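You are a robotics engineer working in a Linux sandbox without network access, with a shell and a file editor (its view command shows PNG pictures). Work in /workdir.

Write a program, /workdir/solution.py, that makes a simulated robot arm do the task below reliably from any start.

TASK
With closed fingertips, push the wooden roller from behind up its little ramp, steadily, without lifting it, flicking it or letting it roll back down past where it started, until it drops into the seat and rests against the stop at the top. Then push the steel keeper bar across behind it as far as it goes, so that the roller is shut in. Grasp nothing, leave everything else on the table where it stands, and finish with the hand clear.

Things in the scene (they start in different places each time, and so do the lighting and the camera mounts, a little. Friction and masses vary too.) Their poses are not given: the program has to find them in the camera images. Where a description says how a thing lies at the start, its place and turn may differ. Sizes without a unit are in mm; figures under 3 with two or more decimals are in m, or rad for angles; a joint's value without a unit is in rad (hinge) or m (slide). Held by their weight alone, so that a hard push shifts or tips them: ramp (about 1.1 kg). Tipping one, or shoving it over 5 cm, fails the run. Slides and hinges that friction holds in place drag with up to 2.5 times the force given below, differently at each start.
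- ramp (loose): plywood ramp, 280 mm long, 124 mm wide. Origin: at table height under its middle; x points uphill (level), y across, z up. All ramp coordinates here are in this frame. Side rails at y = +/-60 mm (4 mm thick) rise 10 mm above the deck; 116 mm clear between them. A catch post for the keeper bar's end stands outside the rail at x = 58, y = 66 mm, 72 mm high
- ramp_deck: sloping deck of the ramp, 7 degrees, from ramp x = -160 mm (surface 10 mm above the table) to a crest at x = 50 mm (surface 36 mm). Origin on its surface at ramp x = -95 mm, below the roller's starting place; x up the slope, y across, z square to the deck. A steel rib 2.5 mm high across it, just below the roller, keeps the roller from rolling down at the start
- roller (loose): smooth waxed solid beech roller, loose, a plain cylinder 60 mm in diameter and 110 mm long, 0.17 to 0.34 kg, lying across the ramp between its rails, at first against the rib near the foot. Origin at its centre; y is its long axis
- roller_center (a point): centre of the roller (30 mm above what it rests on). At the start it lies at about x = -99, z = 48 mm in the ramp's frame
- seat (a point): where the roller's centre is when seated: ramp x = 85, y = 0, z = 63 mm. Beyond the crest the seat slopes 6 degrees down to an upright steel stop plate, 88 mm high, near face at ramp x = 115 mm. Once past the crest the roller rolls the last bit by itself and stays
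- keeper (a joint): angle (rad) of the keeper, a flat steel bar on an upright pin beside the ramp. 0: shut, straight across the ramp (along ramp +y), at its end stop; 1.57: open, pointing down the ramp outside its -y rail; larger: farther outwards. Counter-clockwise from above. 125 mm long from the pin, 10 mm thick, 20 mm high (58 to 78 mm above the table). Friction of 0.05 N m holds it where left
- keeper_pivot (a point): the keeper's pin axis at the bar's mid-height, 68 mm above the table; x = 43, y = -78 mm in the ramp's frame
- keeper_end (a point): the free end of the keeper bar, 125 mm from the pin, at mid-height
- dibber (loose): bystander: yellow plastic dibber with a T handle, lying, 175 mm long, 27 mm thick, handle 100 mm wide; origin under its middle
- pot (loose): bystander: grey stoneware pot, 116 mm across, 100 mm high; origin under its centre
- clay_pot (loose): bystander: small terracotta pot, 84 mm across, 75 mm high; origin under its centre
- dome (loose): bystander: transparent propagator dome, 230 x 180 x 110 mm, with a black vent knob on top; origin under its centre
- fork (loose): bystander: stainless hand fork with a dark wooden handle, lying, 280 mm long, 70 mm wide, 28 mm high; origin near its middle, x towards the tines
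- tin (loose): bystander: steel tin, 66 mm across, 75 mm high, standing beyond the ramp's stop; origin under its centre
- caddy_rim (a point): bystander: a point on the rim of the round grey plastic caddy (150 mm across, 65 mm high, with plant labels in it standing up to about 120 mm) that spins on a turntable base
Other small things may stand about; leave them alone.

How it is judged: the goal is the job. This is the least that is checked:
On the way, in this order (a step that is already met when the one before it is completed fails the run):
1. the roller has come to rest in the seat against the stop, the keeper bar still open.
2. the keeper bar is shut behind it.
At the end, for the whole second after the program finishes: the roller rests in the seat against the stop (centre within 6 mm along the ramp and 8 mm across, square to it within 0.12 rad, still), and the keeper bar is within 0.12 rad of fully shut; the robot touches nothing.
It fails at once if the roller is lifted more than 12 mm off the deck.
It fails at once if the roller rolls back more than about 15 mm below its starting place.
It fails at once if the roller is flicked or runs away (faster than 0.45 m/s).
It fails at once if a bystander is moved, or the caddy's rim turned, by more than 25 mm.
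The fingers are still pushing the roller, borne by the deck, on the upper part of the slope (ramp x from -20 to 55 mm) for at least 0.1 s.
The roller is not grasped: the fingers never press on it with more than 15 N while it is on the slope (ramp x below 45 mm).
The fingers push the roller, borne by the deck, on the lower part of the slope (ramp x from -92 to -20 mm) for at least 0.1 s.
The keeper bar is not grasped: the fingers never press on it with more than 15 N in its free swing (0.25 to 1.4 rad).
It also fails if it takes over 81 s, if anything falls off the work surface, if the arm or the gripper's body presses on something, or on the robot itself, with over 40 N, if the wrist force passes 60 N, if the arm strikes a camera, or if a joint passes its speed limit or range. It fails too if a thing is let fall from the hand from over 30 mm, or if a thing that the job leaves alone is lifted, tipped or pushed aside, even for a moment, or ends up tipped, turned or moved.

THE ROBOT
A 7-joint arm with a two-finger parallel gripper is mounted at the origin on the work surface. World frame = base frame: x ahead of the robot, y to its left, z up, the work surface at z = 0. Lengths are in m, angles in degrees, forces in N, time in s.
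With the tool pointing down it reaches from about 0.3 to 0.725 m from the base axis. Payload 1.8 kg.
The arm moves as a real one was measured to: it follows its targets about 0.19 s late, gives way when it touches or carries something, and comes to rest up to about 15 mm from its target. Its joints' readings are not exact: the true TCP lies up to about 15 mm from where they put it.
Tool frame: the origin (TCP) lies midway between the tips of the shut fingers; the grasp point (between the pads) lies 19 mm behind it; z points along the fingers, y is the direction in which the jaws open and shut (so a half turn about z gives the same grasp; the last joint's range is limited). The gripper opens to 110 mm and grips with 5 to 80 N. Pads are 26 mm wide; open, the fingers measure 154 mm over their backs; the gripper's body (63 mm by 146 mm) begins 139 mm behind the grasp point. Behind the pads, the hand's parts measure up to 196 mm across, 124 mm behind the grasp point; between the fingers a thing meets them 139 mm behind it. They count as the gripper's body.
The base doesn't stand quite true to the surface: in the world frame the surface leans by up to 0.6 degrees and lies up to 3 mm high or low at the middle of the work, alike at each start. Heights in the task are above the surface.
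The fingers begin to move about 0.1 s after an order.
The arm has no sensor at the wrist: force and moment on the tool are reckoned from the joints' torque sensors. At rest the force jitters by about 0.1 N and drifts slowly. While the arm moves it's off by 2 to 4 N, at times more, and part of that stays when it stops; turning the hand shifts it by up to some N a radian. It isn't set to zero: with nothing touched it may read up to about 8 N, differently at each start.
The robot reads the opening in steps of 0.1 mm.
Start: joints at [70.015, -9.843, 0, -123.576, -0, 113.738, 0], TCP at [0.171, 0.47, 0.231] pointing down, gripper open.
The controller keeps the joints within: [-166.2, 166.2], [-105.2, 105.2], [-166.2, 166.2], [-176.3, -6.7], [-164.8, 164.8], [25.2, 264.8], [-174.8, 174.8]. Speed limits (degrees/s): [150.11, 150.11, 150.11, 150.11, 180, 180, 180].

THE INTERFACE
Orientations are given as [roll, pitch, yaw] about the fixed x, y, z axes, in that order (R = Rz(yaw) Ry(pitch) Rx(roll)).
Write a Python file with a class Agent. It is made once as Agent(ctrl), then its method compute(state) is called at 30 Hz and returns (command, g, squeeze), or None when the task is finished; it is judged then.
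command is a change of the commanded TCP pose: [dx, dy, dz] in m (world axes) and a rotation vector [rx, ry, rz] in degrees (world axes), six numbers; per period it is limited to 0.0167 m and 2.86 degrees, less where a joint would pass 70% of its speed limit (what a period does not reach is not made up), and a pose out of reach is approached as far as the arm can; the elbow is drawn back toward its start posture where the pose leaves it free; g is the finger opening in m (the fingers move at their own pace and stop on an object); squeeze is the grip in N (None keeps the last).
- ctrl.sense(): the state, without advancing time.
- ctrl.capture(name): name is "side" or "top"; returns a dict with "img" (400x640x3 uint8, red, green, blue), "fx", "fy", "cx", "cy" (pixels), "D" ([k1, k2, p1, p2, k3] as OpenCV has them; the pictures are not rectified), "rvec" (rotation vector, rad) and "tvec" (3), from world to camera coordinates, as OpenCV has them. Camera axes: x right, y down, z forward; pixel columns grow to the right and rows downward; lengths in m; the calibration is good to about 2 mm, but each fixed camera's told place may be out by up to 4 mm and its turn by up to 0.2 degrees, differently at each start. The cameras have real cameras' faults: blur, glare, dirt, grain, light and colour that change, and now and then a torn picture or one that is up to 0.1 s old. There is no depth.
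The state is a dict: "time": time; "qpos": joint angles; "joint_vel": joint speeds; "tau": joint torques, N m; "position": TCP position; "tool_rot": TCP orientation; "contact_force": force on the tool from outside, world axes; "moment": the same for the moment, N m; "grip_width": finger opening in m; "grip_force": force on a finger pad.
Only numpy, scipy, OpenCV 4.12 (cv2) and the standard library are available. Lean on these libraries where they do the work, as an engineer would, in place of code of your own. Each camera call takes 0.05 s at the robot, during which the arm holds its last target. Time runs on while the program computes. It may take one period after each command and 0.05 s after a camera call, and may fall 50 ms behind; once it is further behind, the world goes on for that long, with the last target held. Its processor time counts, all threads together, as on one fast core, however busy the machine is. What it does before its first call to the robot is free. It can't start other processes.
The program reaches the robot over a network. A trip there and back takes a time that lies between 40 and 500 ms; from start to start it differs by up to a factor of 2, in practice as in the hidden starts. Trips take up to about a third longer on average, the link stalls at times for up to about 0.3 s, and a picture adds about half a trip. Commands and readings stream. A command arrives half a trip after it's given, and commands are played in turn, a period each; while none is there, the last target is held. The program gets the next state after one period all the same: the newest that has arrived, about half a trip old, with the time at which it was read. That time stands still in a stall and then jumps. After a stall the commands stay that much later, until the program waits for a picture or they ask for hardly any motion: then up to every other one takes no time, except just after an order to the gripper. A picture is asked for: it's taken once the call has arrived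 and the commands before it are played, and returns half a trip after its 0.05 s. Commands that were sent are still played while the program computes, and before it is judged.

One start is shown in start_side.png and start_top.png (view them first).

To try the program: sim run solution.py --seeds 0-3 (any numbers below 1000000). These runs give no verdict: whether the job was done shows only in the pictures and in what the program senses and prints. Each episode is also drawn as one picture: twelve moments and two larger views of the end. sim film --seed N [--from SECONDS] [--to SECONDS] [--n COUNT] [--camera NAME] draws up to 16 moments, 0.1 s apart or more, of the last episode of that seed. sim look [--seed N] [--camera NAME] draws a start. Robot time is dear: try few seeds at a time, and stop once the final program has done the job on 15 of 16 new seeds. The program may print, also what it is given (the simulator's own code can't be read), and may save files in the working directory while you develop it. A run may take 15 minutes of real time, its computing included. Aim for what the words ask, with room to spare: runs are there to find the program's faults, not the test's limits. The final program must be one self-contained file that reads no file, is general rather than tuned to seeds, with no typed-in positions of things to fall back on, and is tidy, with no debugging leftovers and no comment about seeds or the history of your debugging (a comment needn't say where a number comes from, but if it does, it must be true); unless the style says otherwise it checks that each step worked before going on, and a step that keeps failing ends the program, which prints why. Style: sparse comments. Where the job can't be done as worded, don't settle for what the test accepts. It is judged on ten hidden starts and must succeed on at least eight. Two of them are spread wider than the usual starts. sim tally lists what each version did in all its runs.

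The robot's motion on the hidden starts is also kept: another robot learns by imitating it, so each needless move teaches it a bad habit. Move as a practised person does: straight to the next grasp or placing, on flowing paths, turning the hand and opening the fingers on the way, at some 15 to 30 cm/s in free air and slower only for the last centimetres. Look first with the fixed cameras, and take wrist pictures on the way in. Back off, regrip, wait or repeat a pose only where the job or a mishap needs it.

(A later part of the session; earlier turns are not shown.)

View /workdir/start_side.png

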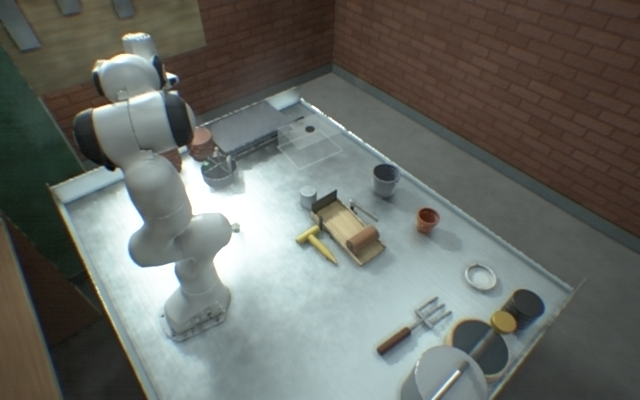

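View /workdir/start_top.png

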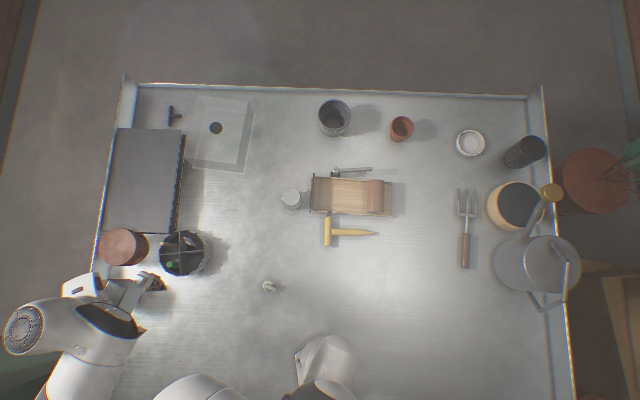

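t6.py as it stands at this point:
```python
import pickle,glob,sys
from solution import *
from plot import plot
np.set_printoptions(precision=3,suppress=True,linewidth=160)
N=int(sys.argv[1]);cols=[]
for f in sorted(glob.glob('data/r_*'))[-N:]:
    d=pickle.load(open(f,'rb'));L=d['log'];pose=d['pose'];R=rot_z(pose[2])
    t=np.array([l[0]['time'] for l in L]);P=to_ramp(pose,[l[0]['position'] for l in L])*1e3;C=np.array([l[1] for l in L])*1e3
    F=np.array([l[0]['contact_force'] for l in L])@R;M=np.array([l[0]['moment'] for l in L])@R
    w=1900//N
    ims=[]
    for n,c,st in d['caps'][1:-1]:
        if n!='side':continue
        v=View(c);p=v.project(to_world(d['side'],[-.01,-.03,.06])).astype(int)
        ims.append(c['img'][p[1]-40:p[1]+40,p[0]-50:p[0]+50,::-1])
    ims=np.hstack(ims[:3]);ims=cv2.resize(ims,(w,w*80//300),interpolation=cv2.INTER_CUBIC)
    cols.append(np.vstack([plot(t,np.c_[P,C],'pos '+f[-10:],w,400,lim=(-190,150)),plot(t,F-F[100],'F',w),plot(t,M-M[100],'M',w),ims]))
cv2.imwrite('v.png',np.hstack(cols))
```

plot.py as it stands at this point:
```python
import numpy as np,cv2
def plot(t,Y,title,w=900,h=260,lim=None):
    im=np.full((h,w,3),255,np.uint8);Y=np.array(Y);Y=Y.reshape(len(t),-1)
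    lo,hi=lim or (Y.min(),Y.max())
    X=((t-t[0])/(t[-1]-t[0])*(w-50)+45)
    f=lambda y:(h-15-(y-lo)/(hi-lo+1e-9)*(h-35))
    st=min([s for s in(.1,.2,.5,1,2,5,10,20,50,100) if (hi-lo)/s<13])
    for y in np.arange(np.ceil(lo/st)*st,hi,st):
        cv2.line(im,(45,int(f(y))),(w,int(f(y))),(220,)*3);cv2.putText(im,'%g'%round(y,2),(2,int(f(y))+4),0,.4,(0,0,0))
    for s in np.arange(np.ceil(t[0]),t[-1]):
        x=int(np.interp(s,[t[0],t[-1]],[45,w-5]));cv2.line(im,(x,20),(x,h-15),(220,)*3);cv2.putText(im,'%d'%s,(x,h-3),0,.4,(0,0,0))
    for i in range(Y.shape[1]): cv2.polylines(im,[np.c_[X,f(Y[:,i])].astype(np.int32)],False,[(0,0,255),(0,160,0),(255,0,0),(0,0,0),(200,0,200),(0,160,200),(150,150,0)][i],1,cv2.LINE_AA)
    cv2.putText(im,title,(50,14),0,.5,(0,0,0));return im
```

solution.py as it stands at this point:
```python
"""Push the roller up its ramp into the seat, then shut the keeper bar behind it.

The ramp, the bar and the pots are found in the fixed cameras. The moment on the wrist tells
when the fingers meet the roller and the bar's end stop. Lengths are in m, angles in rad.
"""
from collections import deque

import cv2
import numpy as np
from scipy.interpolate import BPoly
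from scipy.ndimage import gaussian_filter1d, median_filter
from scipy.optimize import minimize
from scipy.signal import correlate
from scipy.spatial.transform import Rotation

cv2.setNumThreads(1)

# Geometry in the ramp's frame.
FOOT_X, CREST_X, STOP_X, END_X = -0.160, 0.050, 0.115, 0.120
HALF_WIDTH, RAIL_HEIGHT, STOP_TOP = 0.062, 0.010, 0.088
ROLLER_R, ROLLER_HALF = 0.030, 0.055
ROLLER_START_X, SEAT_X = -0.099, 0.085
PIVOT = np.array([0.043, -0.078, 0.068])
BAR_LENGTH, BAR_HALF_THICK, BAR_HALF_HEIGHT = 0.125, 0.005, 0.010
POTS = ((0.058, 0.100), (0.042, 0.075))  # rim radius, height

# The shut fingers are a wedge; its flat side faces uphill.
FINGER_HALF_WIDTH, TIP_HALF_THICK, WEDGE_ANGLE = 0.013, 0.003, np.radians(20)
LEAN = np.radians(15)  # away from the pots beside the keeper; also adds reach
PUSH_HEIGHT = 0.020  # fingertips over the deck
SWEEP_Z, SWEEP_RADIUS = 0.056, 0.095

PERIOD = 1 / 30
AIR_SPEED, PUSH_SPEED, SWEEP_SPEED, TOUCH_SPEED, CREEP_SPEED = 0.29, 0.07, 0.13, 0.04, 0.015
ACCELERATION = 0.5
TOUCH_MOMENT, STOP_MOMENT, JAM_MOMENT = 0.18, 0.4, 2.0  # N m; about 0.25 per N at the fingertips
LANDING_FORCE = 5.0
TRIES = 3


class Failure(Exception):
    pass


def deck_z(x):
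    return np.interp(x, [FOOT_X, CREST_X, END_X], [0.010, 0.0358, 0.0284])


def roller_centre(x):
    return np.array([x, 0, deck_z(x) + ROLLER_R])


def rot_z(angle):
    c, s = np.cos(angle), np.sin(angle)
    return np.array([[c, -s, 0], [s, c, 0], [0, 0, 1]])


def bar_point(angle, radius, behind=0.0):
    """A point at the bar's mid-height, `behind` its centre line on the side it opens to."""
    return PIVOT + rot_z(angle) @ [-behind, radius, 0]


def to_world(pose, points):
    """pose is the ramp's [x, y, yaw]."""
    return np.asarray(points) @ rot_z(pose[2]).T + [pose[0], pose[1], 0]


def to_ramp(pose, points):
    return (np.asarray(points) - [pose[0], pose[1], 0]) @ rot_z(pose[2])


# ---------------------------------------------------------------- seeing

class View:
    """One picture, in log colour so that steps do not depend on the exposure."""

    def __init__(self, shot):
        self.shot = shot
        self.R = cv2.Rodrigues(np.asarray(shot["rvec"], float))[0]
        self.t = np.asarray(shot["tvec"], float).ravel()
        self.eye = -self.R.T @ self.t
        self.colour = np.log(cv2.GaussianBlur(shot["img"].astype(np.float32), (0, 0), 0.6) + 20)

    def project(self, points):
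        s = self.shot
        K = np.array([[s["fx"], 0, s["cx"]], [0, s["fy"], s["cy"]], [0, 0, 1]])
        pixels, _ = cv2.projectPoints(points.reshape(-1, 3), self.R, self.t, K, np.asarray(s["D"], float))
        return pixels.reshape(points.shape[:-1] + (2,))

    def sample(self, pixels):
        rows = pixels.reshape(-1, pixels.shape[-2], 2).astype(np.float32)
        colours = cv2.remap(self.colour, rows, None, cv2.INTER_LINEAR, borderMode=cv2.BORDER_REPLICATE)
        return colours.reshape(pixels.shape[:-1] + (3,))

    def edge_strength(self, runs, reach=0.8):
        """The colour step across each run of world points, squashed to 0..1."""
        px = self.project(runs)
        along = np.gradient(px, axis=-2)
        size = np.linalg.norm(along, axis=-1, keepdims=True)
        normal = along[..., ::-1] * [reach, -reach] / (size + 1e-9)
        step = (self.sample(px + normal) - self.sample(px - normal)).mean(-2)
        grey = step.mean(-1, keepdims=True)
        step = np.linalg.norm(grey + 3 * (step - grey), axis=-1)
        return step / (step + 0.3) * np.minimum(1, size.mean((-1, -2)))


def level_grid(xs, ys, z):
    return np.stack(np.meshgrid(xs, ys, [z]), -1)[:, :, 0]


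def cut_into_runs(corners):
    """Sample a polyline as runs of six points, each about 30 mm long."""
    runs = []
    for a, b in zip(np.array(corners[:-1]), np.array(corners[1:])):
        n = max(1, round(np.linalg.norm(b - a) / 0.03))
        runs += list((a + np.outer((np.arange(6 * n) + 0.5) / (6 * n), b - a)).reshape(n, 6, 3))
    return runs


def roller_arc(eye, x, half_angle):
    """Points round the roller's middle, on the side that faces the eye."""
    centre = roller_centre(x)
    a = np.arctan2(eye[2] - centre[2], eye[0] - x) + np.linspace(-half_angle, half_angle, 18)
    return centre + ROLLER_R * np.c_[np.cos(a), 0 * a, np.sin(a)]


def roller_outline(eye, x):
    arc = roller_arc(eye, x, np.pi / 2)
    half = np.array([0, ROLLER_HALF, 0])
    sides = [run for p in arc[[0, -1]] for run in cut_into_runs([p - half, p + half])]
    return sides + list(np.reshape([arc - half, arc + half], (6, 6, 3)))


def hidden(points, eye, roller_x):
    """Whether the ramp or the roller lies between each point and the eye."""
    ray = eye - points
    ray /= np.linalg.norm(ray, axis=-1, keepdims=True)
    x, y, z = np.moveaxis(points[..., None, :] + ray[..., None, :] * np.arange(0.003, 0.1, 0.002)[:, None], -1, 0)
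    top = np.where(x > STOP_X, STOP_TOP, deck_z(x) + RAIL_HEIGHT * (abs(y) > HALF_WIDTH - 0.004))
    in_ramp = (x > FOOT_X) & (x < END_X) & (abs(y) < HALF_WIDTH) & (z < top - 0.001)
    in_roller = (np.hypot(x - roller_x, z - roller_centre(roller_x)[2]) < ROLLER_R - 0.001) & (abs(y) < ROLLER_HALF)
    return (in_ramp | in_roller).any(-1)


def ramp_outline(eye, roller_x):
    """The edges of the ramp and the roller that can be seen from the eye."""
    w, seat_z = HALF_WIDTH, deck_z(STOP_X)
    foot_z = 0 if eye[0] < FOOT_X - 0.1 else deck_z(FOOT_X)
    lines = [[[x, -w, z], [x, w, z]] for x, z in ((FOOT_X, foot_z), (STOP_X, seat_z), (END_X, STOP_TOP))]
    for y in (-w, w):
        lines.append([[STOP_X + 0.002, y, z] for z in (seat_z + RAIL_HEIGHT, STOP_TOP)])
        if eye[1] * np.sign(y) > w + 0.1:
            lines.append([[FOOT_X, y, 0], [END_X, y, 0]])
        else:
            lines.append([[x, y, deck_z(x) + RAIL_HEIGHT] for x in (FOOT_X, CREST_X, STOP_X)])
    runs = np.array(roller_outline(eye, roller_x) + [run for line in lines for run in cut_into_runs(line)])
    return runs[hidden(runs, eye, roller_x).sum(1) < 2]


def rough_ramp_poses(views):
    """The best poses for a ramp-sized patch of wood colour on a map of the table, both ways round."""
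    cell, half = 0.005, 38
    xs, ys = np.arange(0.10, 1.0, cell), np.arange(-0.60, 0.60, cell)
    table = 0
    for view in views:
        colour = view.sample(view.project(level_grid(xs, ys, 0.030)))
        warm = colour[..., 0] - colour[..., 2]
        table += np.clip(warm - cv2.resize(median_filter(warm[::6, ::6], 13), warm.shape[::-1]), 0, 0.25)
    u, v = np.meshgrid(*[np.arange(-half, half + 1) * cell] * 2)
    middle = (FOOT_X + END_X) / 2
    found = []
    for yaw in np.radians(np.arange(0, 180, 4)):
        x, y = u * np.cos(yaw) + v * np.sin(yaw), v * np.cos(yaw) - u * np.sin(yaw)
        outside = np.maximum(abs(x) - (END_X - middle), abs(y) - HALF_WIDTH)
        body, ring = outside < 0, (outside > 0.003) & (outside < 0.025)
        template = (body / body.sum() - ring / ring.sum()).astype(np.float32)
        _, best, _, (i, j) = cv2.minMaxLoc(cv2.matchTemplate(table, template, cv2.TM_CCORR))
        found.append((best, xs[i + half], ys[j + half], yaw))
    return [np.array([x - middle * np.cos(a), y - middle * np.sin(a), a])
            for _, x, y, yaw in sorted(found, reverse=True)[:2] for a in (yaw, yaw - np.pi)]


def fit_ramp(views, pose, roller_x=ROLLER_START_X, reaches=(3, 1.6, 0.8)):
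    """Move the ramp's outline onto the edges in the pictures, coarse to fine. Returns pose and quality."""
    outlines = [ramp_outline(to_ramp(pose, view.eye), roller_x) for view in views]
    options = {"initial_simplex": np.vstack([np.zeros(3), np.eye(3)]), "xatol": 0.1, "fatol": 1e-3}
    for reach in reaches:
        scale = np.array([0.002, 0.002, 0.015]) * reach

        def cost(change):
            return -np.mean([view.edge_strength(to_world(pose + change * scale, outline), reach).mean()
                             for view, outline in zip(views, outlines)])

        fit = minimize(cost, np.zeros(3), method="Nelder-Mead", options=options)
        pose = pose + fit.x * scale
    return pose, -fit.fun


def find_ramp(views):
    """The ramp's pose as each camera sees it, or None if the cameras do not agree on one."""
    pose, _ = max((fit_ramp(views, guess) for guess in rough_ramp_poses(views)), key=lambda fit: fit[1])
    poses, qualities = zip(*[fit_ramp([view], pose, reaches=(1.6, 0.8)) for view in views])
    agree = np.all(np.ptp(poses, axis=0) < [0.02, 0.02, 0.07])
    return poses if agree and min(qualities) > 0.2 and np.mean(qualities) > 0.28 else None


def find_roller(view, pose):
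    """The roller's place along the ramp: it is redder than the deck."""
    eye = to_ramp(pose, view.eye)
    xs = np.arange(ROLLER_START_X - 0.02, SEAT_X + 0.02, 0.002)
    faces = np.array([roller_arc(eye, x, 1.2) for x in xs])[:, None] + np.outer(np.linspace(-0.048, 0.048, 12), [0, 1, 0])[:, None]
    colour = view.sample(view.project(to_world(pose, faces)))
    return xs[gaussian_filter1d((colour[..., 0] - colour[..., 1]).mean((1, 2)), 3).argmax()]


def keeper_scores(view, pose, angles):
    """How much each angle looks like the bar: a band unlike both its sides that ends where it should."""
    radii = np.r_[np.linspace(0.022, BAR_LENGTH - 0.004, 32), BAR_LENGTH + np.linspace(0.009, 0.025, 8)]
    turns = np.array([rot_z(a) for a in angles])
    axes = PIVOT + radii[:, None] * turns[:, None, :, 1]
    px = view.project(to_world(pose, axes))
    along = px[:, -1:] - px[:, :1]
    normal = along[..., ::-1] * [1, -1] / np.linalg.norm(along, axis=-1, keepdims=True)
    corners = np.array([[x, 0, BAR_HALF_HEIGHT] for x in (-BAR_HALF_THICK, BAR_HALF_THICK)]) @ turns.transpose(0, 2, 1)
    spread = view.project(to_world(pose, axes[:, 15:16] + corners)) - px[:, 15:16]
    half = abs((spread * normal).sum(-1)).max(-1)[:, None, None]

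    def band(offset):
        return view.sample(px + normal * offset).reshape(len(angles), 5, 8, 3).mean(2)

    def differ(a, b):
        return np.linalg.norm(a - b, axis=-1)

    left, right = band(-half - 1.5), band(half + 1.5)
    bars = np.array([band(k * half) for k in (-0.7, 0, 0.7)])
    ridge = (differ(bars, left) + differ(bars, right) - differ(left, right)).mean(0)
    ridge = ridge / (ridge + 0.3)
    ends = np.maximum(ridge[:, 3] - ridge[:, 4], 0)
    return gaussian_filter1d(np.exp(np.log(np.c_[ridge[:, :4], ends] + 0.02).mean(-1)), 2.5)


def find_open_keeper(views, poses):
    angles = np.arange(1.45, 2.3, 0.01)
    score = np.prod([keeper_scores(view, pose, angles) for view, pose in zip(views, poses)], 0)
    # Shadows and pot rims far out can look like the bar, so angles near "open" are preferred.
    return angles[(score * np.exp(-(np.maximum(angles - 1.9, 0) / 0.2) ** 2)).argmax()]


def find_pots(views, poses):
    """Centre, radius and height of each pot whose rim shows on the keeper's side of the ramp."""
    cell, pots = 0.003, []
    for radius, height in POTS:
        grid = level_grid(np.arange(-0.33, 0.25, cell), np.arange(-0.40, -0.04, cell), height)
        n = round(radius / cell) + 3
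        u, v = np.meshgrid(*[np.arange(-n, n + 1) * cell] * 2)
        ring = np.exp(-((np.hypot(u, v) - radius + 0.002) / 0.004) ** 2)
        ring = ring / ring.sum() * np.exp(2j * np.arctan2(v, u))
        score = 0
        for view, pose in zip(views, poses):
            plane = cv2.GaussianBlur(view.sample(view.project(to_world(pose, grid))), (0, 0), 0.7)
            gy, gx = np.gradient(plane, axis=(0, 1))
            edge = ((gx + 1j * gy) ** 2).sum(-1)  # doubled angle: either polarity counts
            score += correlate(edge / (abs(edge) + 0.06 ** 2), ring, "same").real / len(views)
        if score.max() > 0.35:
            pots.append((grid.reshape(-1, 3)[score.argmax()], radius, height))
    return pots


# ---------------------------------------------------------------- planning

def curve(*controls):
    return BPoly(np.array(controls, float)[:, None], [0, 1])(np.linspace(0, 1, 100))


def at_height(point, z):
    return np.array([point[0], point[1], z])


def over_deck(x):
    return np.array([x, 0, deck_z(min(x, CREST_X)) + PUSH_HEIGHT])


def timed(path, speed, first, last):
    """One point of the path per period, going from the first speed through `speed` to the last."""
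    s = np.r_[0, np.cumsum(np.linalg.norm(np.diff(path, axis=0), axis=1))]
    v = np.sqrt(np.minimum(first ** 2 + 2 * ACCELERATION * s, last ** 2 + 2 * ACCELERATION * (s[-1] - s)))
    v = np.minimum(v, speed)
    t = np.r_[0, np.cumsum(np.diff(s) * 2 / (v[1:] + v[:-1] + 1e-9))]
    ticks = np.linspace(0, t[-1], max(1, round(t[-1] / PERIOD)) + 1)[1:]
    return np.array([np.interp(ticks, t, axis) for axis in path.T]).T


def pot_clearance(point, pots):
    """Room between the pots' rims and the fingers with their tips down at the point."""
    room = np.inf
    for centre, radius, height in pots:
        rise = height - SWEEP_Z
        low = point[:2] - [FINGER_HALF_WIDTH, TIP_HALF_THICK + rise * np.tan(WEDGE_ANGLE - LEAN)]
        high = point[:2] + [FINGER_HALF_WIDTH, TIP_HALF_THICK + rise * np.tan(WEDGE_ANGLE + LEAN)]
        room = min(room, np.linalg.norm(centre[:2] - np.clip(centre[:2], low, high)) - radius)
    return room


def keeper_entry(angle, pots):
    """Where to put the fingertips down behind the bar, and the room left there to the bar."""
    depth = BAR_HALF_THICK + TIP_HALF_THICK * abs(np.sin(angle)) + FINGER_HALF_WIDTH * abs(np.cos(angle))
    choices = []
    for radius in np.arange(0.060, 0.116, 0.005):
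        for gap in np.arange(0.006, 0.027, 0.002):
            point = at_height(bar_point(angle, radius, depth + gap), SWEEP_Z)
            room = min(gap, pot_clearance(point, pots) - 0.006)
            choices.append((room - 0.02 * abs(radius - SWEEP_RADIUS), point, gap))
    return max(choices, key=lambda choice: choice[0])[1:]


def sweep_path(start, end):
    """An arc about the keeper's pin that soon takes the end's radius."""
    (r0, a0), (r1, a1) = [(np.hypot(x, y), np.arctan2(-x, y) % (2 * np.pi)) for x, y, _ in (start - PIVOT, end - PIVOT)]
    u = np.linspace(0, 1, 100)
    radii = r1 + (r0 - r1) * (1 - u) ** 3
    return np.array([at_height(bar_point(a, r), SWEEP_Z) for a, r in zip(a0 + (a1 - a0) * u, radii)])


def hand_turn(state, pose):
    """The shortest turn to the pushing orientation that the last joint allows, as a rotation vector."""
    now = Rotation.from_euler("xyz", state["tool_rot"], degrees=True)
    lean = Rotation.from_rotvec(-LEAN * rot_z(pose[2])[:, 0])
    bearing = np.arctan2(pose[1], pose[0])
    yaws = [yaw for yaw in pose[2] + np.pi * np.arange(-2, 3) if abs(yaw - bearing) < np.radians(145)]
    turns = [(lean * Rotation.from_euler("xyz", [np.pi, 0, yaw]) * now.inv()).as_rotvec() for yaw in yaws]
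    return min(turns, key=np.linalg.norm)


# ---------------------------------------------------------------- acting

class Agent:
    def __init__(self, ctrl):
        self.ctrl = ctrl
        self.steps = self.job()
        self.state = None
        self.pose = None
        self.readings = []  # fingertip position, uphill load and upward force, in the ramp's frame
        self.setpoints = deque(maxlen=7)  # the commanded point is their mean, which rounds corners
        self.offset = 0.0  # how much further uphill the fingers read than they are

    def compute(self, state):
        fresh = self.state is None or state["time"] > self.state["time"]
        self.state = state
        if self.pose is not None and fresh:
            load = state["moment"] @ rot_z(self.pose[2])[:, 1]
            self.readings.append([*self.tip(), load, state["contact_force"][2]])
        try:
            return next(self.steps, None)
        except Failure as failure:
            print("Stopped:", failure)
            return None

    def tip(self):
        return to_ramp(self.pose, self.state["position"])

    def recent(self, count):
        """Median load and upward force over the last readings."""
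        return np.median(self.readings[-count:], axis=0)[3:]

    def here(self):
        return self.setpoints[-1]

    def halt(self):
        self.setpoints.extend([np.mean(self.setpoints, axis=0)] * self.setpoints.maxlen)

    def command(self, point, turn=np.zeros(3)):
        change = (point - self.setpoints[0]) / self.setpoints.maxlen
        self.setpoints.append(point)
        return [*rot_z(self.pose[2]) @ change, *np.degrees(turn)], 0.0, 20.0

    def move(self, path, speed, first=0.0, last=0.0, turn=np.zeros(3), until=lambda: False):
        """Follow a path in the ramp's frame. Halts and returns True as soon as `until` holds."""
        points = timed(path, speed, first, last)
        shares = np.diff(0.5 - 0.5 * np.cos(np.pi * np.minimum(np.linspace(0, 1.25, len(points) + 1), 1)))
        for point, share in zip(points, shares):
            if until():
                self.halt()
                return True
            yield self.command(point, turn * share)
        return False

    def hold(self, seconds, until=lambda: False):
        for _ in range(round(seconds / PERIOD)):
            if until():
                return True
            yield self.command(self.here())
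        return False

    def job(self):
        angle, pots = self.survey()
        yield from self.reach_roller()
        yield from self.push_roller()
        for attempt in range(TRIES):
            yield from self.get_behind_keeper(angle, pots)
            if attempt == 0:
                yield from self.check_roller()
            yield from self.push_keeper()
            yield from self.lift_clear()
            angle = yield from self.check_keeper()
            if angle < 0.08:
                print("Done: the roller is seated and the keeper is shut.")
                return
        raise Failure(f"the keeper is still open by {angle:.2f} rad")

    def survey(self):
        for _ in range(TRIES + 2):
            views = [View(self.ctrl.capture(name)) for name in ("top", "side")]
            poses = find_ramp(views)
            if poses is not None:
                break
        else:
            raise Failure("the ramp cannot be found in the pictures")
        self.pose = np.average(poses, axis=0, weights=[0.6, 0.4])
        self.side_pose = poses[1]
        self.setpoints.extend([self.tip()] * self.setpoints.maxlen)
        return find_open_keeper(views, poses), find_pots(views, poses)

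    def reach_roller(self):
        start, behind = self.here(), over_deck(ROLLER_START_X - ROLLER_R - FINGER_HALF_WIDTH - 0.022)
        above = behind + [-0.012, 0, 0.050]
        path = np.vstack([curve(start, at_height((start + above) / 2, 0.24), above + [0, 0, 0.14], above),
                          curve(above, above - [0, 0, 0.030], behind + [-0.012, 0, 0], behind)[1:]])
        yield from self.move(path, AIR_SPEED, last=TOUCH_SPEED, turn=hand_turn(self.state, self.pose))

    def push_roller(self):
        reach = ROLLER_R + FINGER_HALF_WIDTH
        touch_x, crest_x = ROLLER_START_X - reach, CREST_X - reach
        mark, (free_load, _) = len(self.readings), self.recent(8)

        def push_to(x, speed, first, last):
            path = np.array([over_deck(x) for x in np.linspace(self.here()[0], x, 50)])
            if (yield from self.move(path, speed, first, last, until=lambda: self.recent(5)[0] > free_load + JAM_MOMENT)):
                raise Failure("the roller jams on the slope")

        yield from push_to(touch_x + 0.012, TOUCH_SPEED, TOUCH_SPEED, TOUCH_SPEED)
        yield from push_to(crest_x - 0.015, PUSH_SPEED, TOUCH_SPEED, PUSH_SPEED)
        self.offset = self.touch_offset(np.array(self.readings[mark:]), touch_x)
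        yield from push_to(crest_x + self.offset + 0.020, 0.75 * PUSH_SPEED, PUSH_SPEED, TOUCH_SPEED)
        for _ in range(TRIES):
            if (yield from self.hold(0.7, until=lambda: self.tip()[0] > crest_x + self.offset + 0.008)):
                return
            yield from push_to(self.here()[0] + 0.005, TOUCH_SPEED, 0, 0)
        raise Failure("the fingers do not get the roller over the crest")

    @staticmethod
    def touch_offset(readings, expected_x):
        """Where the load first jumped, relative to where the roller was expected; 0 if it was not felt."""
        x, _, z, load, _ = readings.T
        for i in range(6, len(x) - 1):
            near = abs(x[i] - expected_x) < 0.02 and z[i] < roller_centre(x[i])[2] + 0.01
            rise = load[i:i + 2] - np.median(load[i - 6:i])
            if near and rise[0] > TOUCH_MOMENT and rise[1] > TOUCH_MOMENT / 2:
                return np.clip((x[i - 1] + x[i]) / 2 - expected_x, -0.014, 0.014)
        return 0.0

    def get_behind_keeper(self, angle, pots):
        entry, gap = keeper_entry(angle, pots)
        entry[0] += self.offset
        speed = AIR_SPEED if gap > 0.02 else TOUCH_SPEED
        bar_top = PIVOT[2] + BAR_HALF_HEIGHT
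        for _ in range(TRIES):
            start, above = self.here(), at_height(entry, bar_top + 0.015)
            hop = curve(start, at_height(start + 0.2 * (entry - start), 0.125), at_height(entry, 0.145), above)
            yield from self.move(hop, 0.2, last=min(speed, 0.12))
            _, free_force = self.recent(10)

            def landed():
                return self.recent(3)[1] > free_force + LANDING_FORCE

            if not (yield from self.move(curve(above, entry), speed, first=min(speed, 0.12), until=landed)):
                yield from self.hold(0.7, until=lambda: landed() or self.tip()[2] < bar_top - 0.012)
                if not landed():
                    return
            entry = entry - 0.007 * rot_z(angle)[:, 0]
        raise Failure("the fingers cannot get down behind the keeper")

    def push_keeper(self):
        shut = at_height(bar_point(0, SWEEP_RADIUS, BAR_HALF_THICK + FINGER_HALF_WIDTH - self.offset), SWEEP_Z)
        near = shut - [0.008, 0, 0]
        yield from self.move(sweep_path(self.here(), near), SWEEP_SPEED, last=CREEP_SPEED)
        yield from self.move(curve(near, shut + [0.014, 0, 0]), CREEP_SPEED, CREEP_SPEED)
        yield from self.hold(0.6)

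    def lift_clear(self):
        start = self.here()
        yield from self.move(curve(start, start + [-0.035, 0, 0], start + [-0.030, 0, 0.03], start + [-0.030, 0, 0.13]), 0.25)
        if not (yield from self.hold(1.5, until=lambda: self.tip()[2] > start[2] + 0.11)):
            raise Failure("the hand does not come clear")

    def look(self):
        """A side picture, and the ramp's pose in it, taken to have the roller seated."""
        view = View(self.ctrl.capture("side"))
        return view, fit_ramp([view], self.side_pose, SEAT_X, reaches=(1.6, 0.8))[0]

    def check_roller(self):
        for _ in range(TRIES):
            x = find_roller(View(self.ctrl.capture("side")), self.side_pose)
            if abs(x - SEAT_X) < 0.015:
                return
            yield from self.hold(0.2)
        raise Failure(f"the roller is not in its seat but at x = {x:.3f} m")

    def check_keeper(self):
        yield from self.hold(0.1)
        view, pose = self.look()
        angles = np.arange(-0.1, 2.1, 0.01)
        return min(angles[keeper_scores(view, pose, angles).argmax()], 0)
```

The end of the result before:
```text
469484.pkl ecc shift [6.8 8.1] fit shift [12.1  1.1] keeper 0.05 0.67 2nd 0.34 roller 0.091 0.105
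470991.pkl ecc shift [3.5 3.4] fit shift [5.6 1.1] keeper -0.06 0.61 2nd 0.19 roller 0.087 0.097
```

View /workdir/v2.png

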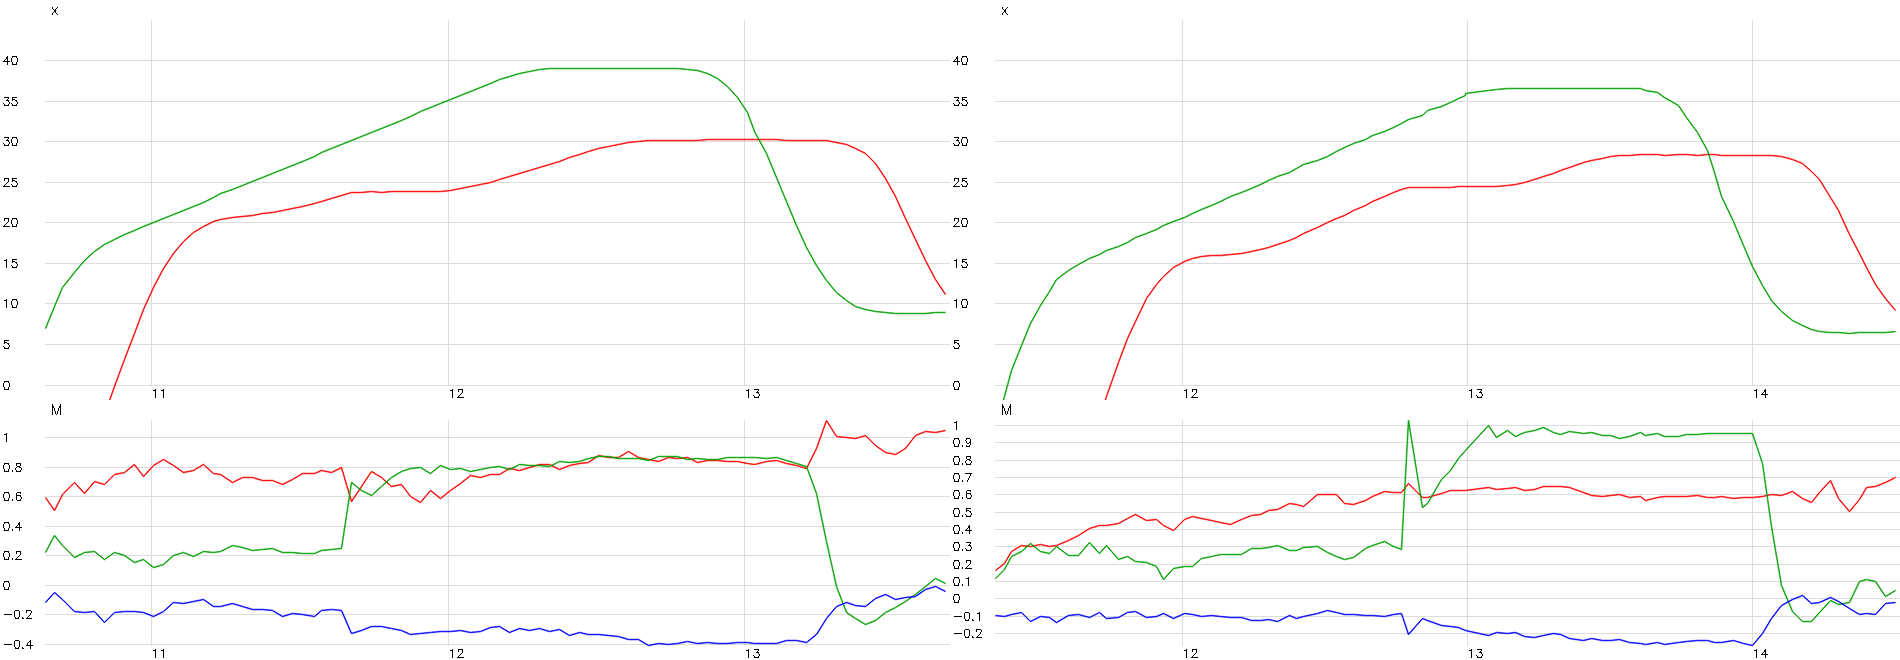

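```bash
cd /workdir; cat > t8.py <<'E'
import pickle,glob,sys
from solution import *
N=int(sys.argv[1]);rows=[]
for f in sorted(glob.glob('data/r_*'))[-N:]:
    d=pickle.load(open(f,'rb'));S=[c for n,c,st in d['caps'] if n=='side'];r=[]
    for c,x in zip(S[:3],(ROLLER_START_X,SEAT_X,SEAT_X)):
        v=View(c);k=6;o=v.project(to_world(d['side'],[-.02,0,.04])).astype(int)-[52,46]
        im=cv2.resize(c['img'][o[1]:o[1]+92,o[0]:o[0]+104,::-1],None,fx=k,fy=k,interpolation=cv2.INTER_CUBIC)
        m=ramp_outline(to_ramp(d['side'],v.eye),x).reshape(-1,3)
        for p in v.project(to_world(d['side'],m)): cv2.circle(im,tuple(((p-o+.5)*k).astype(int)),1,(0,0,255),-1)
        r.append(im)
    rows.append(np.hstack(r))
cv2.imwrite('v.png',np.vstack(rows))
E
python3 t8.py 2; sim tally
```

View /workdir/v.png

```text
version 1, grab.py: 2 runs, on seeds 0-1; peak wrist force 0 N, highest fall 0 mm, largest shift of a thing to be left alone 0 mm
version 2, grab.py: 9 runs, on seeds 5-6,9-14,22; peak wrist force 0 N, highest fall 0 mm, largest shift of a thing to be left alone 0 mm
version 3, exp.py: 2 runs, on seeds 1-2; peak wrist force 2 N, highest fall 0 mm, largest shift of a thing to be left alone 0 mm
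version 4, dev.py: 2 runs, on seeds 2-3; peak wrist force 3 N, highest fall 0 mm, largest shift of a thing to be left alone 0 mm
The program as it stands hasn't run.
```

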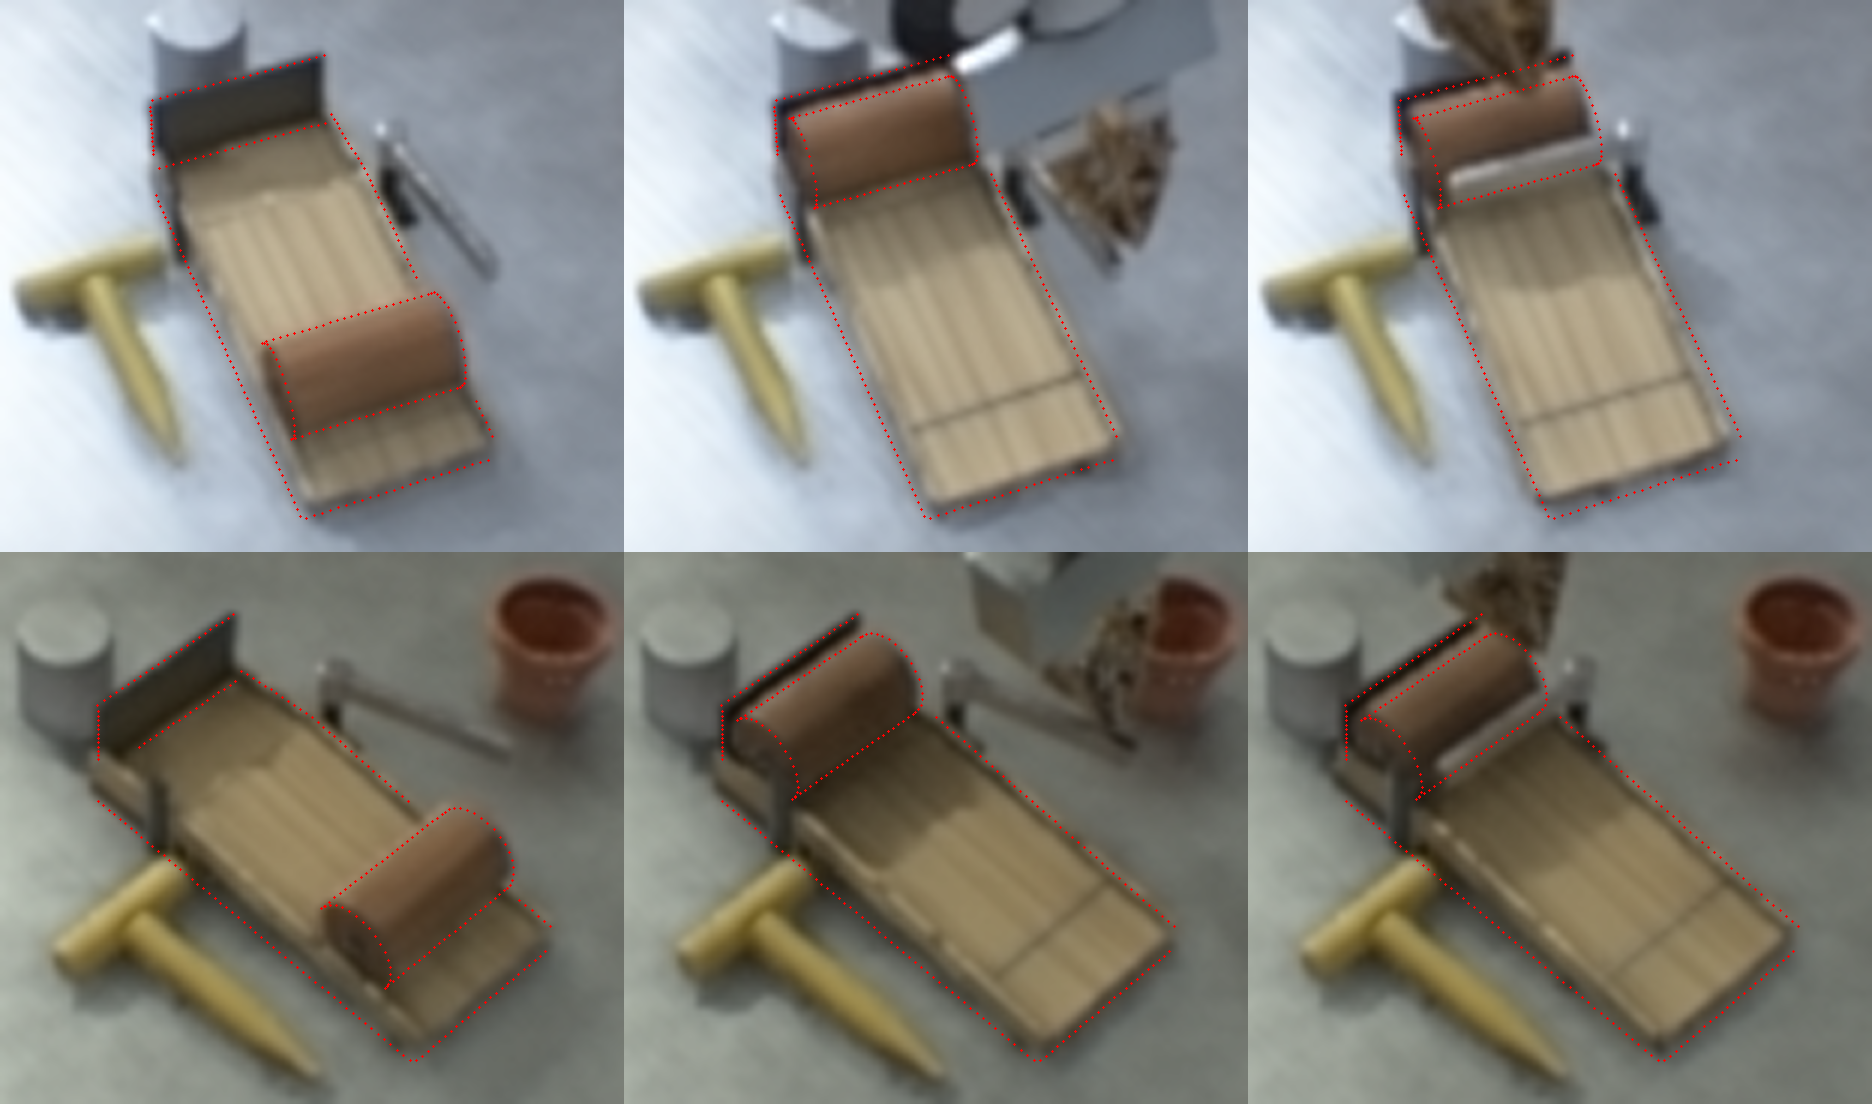

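```bash
cd /workdir; python3 - <<'E'
s=open('solution.py').read()
def rep(a,b):
    global s
    assert s.count(a)==1,a
    s=s.replace(a,b)
def span(a,b,new):
    global s
    i=s.index(a); j=s.index(b) if b else len(s)
    s=s[:i]+new+s[j:]
rep("SWEEP_Z, SWEEP_RADIUS = 0.056, 0.095\n","""SWEEP_Z, BAR_TOP = 0.056, PIVOT[2] + BAR_HALF_HEIGHT
# From the fingertips to the edge of the wedge that bears on the bar.
CORNER = np.array([FINGER_HALF_WIDTH, TIP_HALF_THICK + (BAR_TOP - SWEEP_Z) * np.tan(WEDGE_ANGLE + LEAN), 0])
# That edge works far out on the bar and slips inwards, which twists the loose ramp least.
ENTRY_RADIUS, SHUT_RADIUS = 0.115, 0.095
""")
rep("0.29, 0.07, 0.13, 0.04, 0.015","0.29, 0.07, 0.12, 0.04, 0.012")
rep("0.18, 0.4, 2.0  # N m; about 0.25 per N","0.18, 0.28, 2.0  # N m; about 0.3 per N")
rep("np.arange(0.060, 0.116, 0.005)","np.linspace(0.065, ENTRY_RADIUS, 11)")
rep("0.02 * abs(radius - SWEEP_RADIUS)","0.1 * (ENTRY_RADIUS - radius)")
span("def sweep_path","def hand_turn",'''def sweep_path(start, end):
    """The fingertips' path that takes the wedge's edge on a spiral about the keeper's pin."""
    ends = [(np.arctan2(-x, y) % (2 * np.pi), np.hypot(x, y)) for x, y, _ in np.array([start, end]) + CORNER - PIVOT]
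    return np.array([at_height(bar_point(a, r) - CORNER, SWEEP_Z) for a, r in np.linspace(*ends, 100)])


''')
span("    def job(self)","    def survey",'''    def job(self):
        angle, pots = self.survey()
        yield from self.reach_roller()
        yield from self.push_roller()
        for _ in range(TRIES):
            yield from self.get_behind_keeper(angle, pots)
            felt_stop = yield from self.push_keeper()
            yield from self.lift_clear()
            angle = self.keeper_angle()
            if angle < (0.10 if felt_stop else 0.05):
                print("Done: the roller is seated and the keeper is shut.")
                return
        raise Failure(f"the keeper is still open by {angle:.2f} rad")

''')
span("    def reach_roller","    def push_roller",'''    def reach_roller(self):
        start, behind = self.here(), over_deck(ROLLER_START_X - ROLLER_R - FINGER_HALF_WIDTH - 0.020)
        above = behind + [-0.018, 0, 0.050]
        path = np.vstack([curve(start, at_height((start + above) / 2, 0.23), above + [0, 0, 0.15], above + [0, 0, 0.07], above),
                          curve(above, above - [0, 0, 0.030], behind + [-0.015, 0, 0.002], behind)[1:]])
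        yield from self.move(path, AIR_SPEED, last=TOUCH_SPEED, turn=hand_turn(self.state, self.pose))

''')
rep("for i in range(6, len(x) - 1):","for i in range(6, len(x) - 6):")
rep("load[i:i + 2]","load[i:i + 6]")
rep("rise[1] > TOUCH_MOMENT / 2","rise[1:].mean() > TOUCH_MOMENT / 2")
span("    def get_behind_keeper",None,'''    def get_behind_keeper(self, angle, pots):
        entry, gap = keeper_entry(angle, pots)
        entry[0] += self.offset
        speed = 0.12 if gap > 0.02 else 0.025
        for _ in range(TRIES):
            start, above = self.here(), at_height(entry, BAR_TOP + 0.012)
            hop = curve(start, at_height(start + 0.2 * (entry - start), 0.120), at_height(entry, 0.140), above)
            yield from self.move(hop, 0.2, last=speed)
            _, free_force = self.recent(10)

            def landed():
                return self.recent(3)[1] > free_force + LANDING_FORCE

            if not (yield from self.move(curve(above, entry), speed, first=speed, last=0.02, until=landed)):
                yield from self.hold(0.1)
                yield from self.check_roller()
                down = yield from self.hold(0.7, until=lambda: landed() or self.tip()[2] < BAR_TOP - 0.010)
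                if down and not landed():
                    return
            entry = entry - 0.006 * rot_z(angle)[:, 0]
        raise Failure("the fingers cannot get down behind the keeper")

    def check_roller(self):
        for _ in range(TRIES):
            x = find_roller(View(self.ctrl.capture("side")), self.side_pose)
            if x > SEAT_X - 0.015:
                return
            yield from self.hold(0.2)
        raise Failure(f"the roller is not in its seat but at x = {x:.3f} m")

    def push_keeper(self):
        """Swing the bar shut, creeping at the end: the ramp slides at a few N. Returns whether the stop was felt."""
        shut = at_height(bar_point(0, SHUT_RADIUS, BAR_HALF_THICK - self.offset) - CORNER, SWEEP_Z)
        near, beyond = shut - [0.008, 0, 0], shut + [0.016, 0, 0]
        mark = len(self.readings)

        def at_stop():
            loads = [load for x, _, _, load, _ in self.readings[mark:] if x > shut[0] - 0.030]
            return (len(loads) > 5 and self.tip()[0] > shut[0] - 0.016
                    and np.mean(loads[-2:]) > np.median(loads[:-2]) + STOP_MOMENT)

        return ((yield from self.move(sweep_path(self.here(), near), SWEEP_SPEED, 0.04, CREEP_SPEED, until=at_stop))
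                or (yield from self.move(curve(near, beyond), CREEP_SPEED, CREEP_SPEED, until=at_stop))
                or (yield from self.hold(0.5, until=at_stop)))

    def lift_clear(self):
        start = self.here()
        path = start + curve([0, 0, 0], [-0.030, 0, 0], [-0.030, 0, 0.03], [-0.030, 0, 0.14])
        yield from self.move(path, 0.25, first=0.05)
        if not (yield from self.hold(1.5, until=lambda: self.tip()[2] > start[2] + 0.125)):
            raise Failure("the hand does not come clear")

    def keeper_angle(self):
        view = View(self.ctrl.capture("side"))
        angles = np.arange(-0.1, 2.1, 0.01)
        return min(angles[keeper_scores(view, self.side_pose, angles).argmax()], 0)
''')
open('solution.py','w').write(s)
t=open('t6.py').read()
t=t.replace("    ims=[]\n","""    ims=[]
    ap=np.array([l[2] in('reach_roller','push_roller') for l in L])&(P[:,2]>50)&(t<5.5)
    print(f[-10:],'clearance to roller on the way down %.0f'%(np.hypot(np.clip(-99,P[ap,0]-13,P[ap,0]+13)+99,P[ap,2]-48).min()-30),'max speed %.2f'%(np.linalg.norm(P[6:]-P[:-6],axis=1)/np.maximum(t[6:]-t[:-6],.1)/1e3).max())
""")
open('t6.py','w').write(t)
E
cat solution.py dev_tail.py > dev.py; sim run dev.py --seeds 2;  sim run dev.py --seeds 13; python3 t6.py 2; python3 t7.py 2
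```

View /workdir/v.png

```text
seed 2: ran (15.27 s, 0.26 s of it while the program computed)
  peaks (forces smoothed over 0.04 s; joint_speed as a share of its limit): {'wrist_N': 2.45, 'joint_speed': 0.36}
  printed:
    Done: the roller is seated and the keeper is shut.
    583674.pkl pose [0.469 0.054 1.232] offset -2.5 pics 4 t 13.3
seed 2 drawn, picture: /workdir/pics/film_16_2.png
1 run
seed 13: ran (13.63 s, 0.26 s of it while the program computed)
  peaks (forces smoothed over 0.04 s; joint_speed as a share of its limit): {'wrist_N': 9.19, 'joint_speed': 0.35}
  printed:
    Stopped: the roller is not in its seat but at x = -0.075 m
    601894.pkl pose [0.567 0.061 1.369] offset -2.2 pics 5 t 11.8
seed 13 drawn, picture: /workdir/pics/film_17_13.png
1 run
583674.pkl clearance to roller on the way down 25 max speed 0.31
601894.pkl clearance to roller on the way down 26 max speed 0.31
583674.pkl ecc shift [0.6 1.4] fit shift [7.1 0.2] keeper 0.04 0.63 2nd 0.41 roller 0.091 0.105
Traceback (most recent call last):
  File "/workdir/t7.py", line 20, in <module>
    print(f[-10:],'ecc shift',shift(S[1],S[-1],d['side']).round(1),'fit shift',((p-d['side'])[:2]@R[:2,:2]*1e3).round(1),'keeper %.2f %.2f 2nd %.2f'%(A[k.argmax()],k.max(),k[A>.3].max()),'roller',round(find_roller(View(S[1]),d['side']),3),round(find_roller(v,p),3))
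                              ~~~~~^^^^^^^^^^^^^^^^^^^^^^
  File "/workdir/t7.py", line 13, in shift
    cv2.findTransformECC(out[0],out[1],m,cv2.MOTION_TRANSLATION,(3,100,1e-5),None,5)
    ~~~~~~~~~~~~~~~~~~~~^^^^^^^^^^^^^^^^^^^^^^^^^^^^^^^^^^^^^^^^^^^^^^^^^^^^^^^^^^^^
cv2.error: OpenCV(4.12.0) /io/opencv/modules/video/src/ecc.cpp:589: error: (-7:Iterations do not converge) The algorithm stopped before its convergence. The correlation is going to be minimized. Images may be uncorrelated or non-overlapped in function 'findTransformECC'
```

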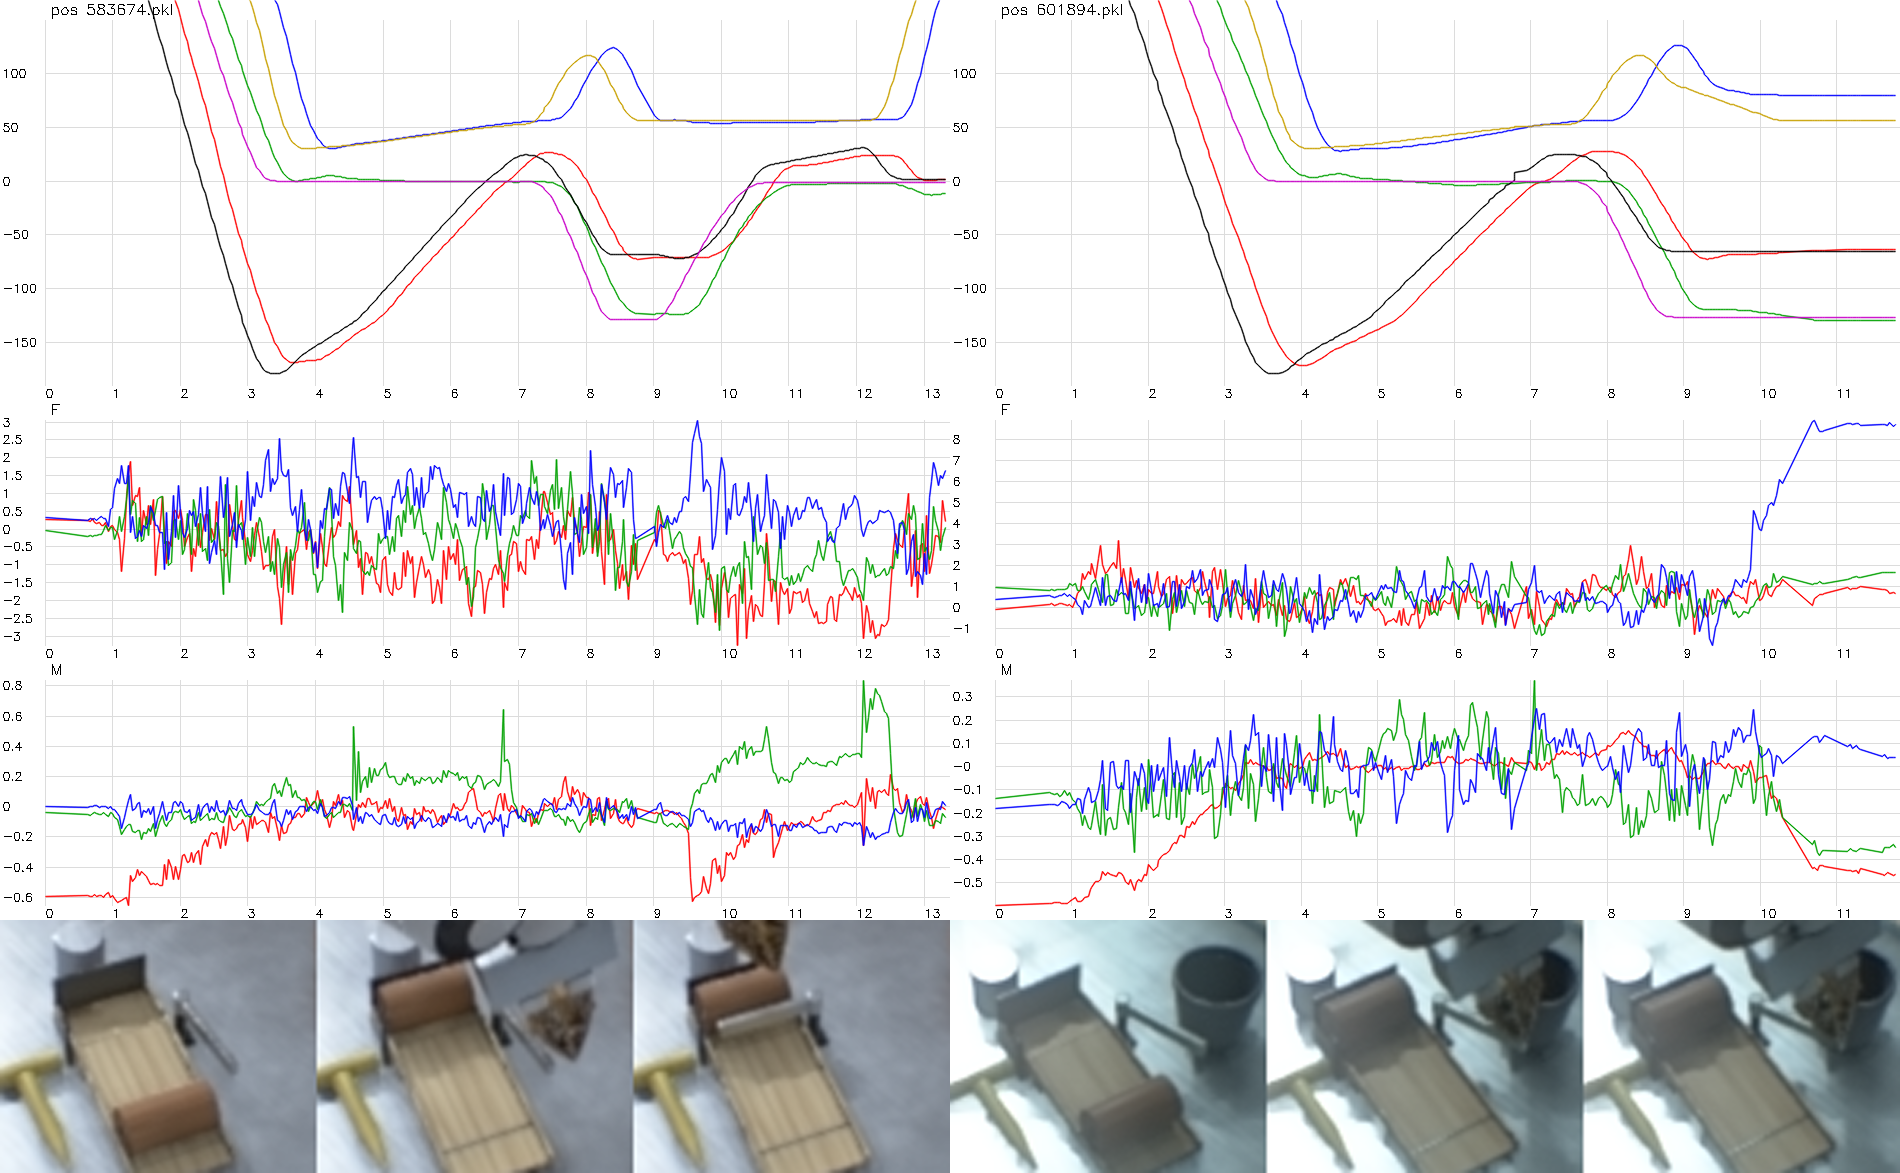

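```bash
cd /workdir; cat > t9.py <<'E'
import pickle,glob,sys
from solution import *
from plot import plot
xs = np.arange(ROLLER_START_X - 0.02, SEAT_X + 0.02, 0.002)
def red(view,pose):
    eye = to_ramp(pose, view.eye)
    faces = np.array([roller_arc(eye, x, 1.2) for x in xs])[:, None] + np.outer(np.linspace(-0.048, 0.048, 12), [0, 1, 0])[:, None]
    c = view.sample(view.project(to_world(pose, faces)))
    return (c[...,0]-c[...,1]).mean((1,2))
T=[]
for f in sorted(glob.glob('data/r_*')):
    d=pickle.load(open(f,'rb'));S=[View(c) for n,c,st in d['caps'] if n=='side']
    a,b=red(S[0],d['side']),red(S[1],d['side'])
    T.append(plot(xs*100,np.c_[a,b,b-a]*100,f[-10:],480,300))
    v=S[-1];pose=d['side'];eye=to_ramp(pose,v.eye)
    A=np.arange(-.2,.5,.01);best=[]
    for dx in np.arange(-.006,.012,.001):
        runs=[]
        for an in A:
            side=np.sign((rot_z(an).T@(eye-PIVOT))[0]);r=[]
            for be,dz in((side,1),(-side,1),(-side,-1)):
                r+=cut_into_runs([bar_point(an,q,be*BAR_HALF_THICK)+[dx,0,dz*BAR_HALF_HEIGHT] for q in(.02,.122)])
            runs.append(r)
        sc=v.edge_strength(to_world(pose,np.array(runs))).mean(-1);best.append((round(sc.max(),3),round(dx,3),round(A[sc.argmax()],2)))
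    print(f[-10:],*map(float,max(best)),'dx0',*map(float,best[6]),'ridge %.2f'%A[keeper_scores(v,pose,A).argmax()])
T+=[T[0]*0]*(-len(T)%4)
cv2.imwrite('v.png',np.vstack([np.hstack(T[i:i+4]) for i in range(0,len(T),4)]))
E
python3 t9.py; sim tally | tail -3
```

View /workdir/v.png

```text
469484.pkl 0.526 0.008 0.0 dx0 0.525 0.0 -0.2 ridge -0.20
470991.pkl 0.553 0.007 0.01 dx0 0.519 0.0 -0.17 ridge -0.12
583674.pkl 0.539 0.004 0.02 dx0 0.525 0.0 -0.12 ridge -0.13
601894.pkl 0.297 -0.001 0.48 dx0 0.295 0.0 0.49 ridge 0.02
version 4, dev.py: 2 runs, on seeds 2-3; peak wrist force 3 N, highest fall 0 mm, largest shift of a thing to be left alone 0 mm
version 5, dev.py: 2 runs, on seeds 2,13; peak wrist force 9 N, highest fall 0 mm, largest shift of a thing to be left alone 0 mm
The program as it stands hasn't run.
```

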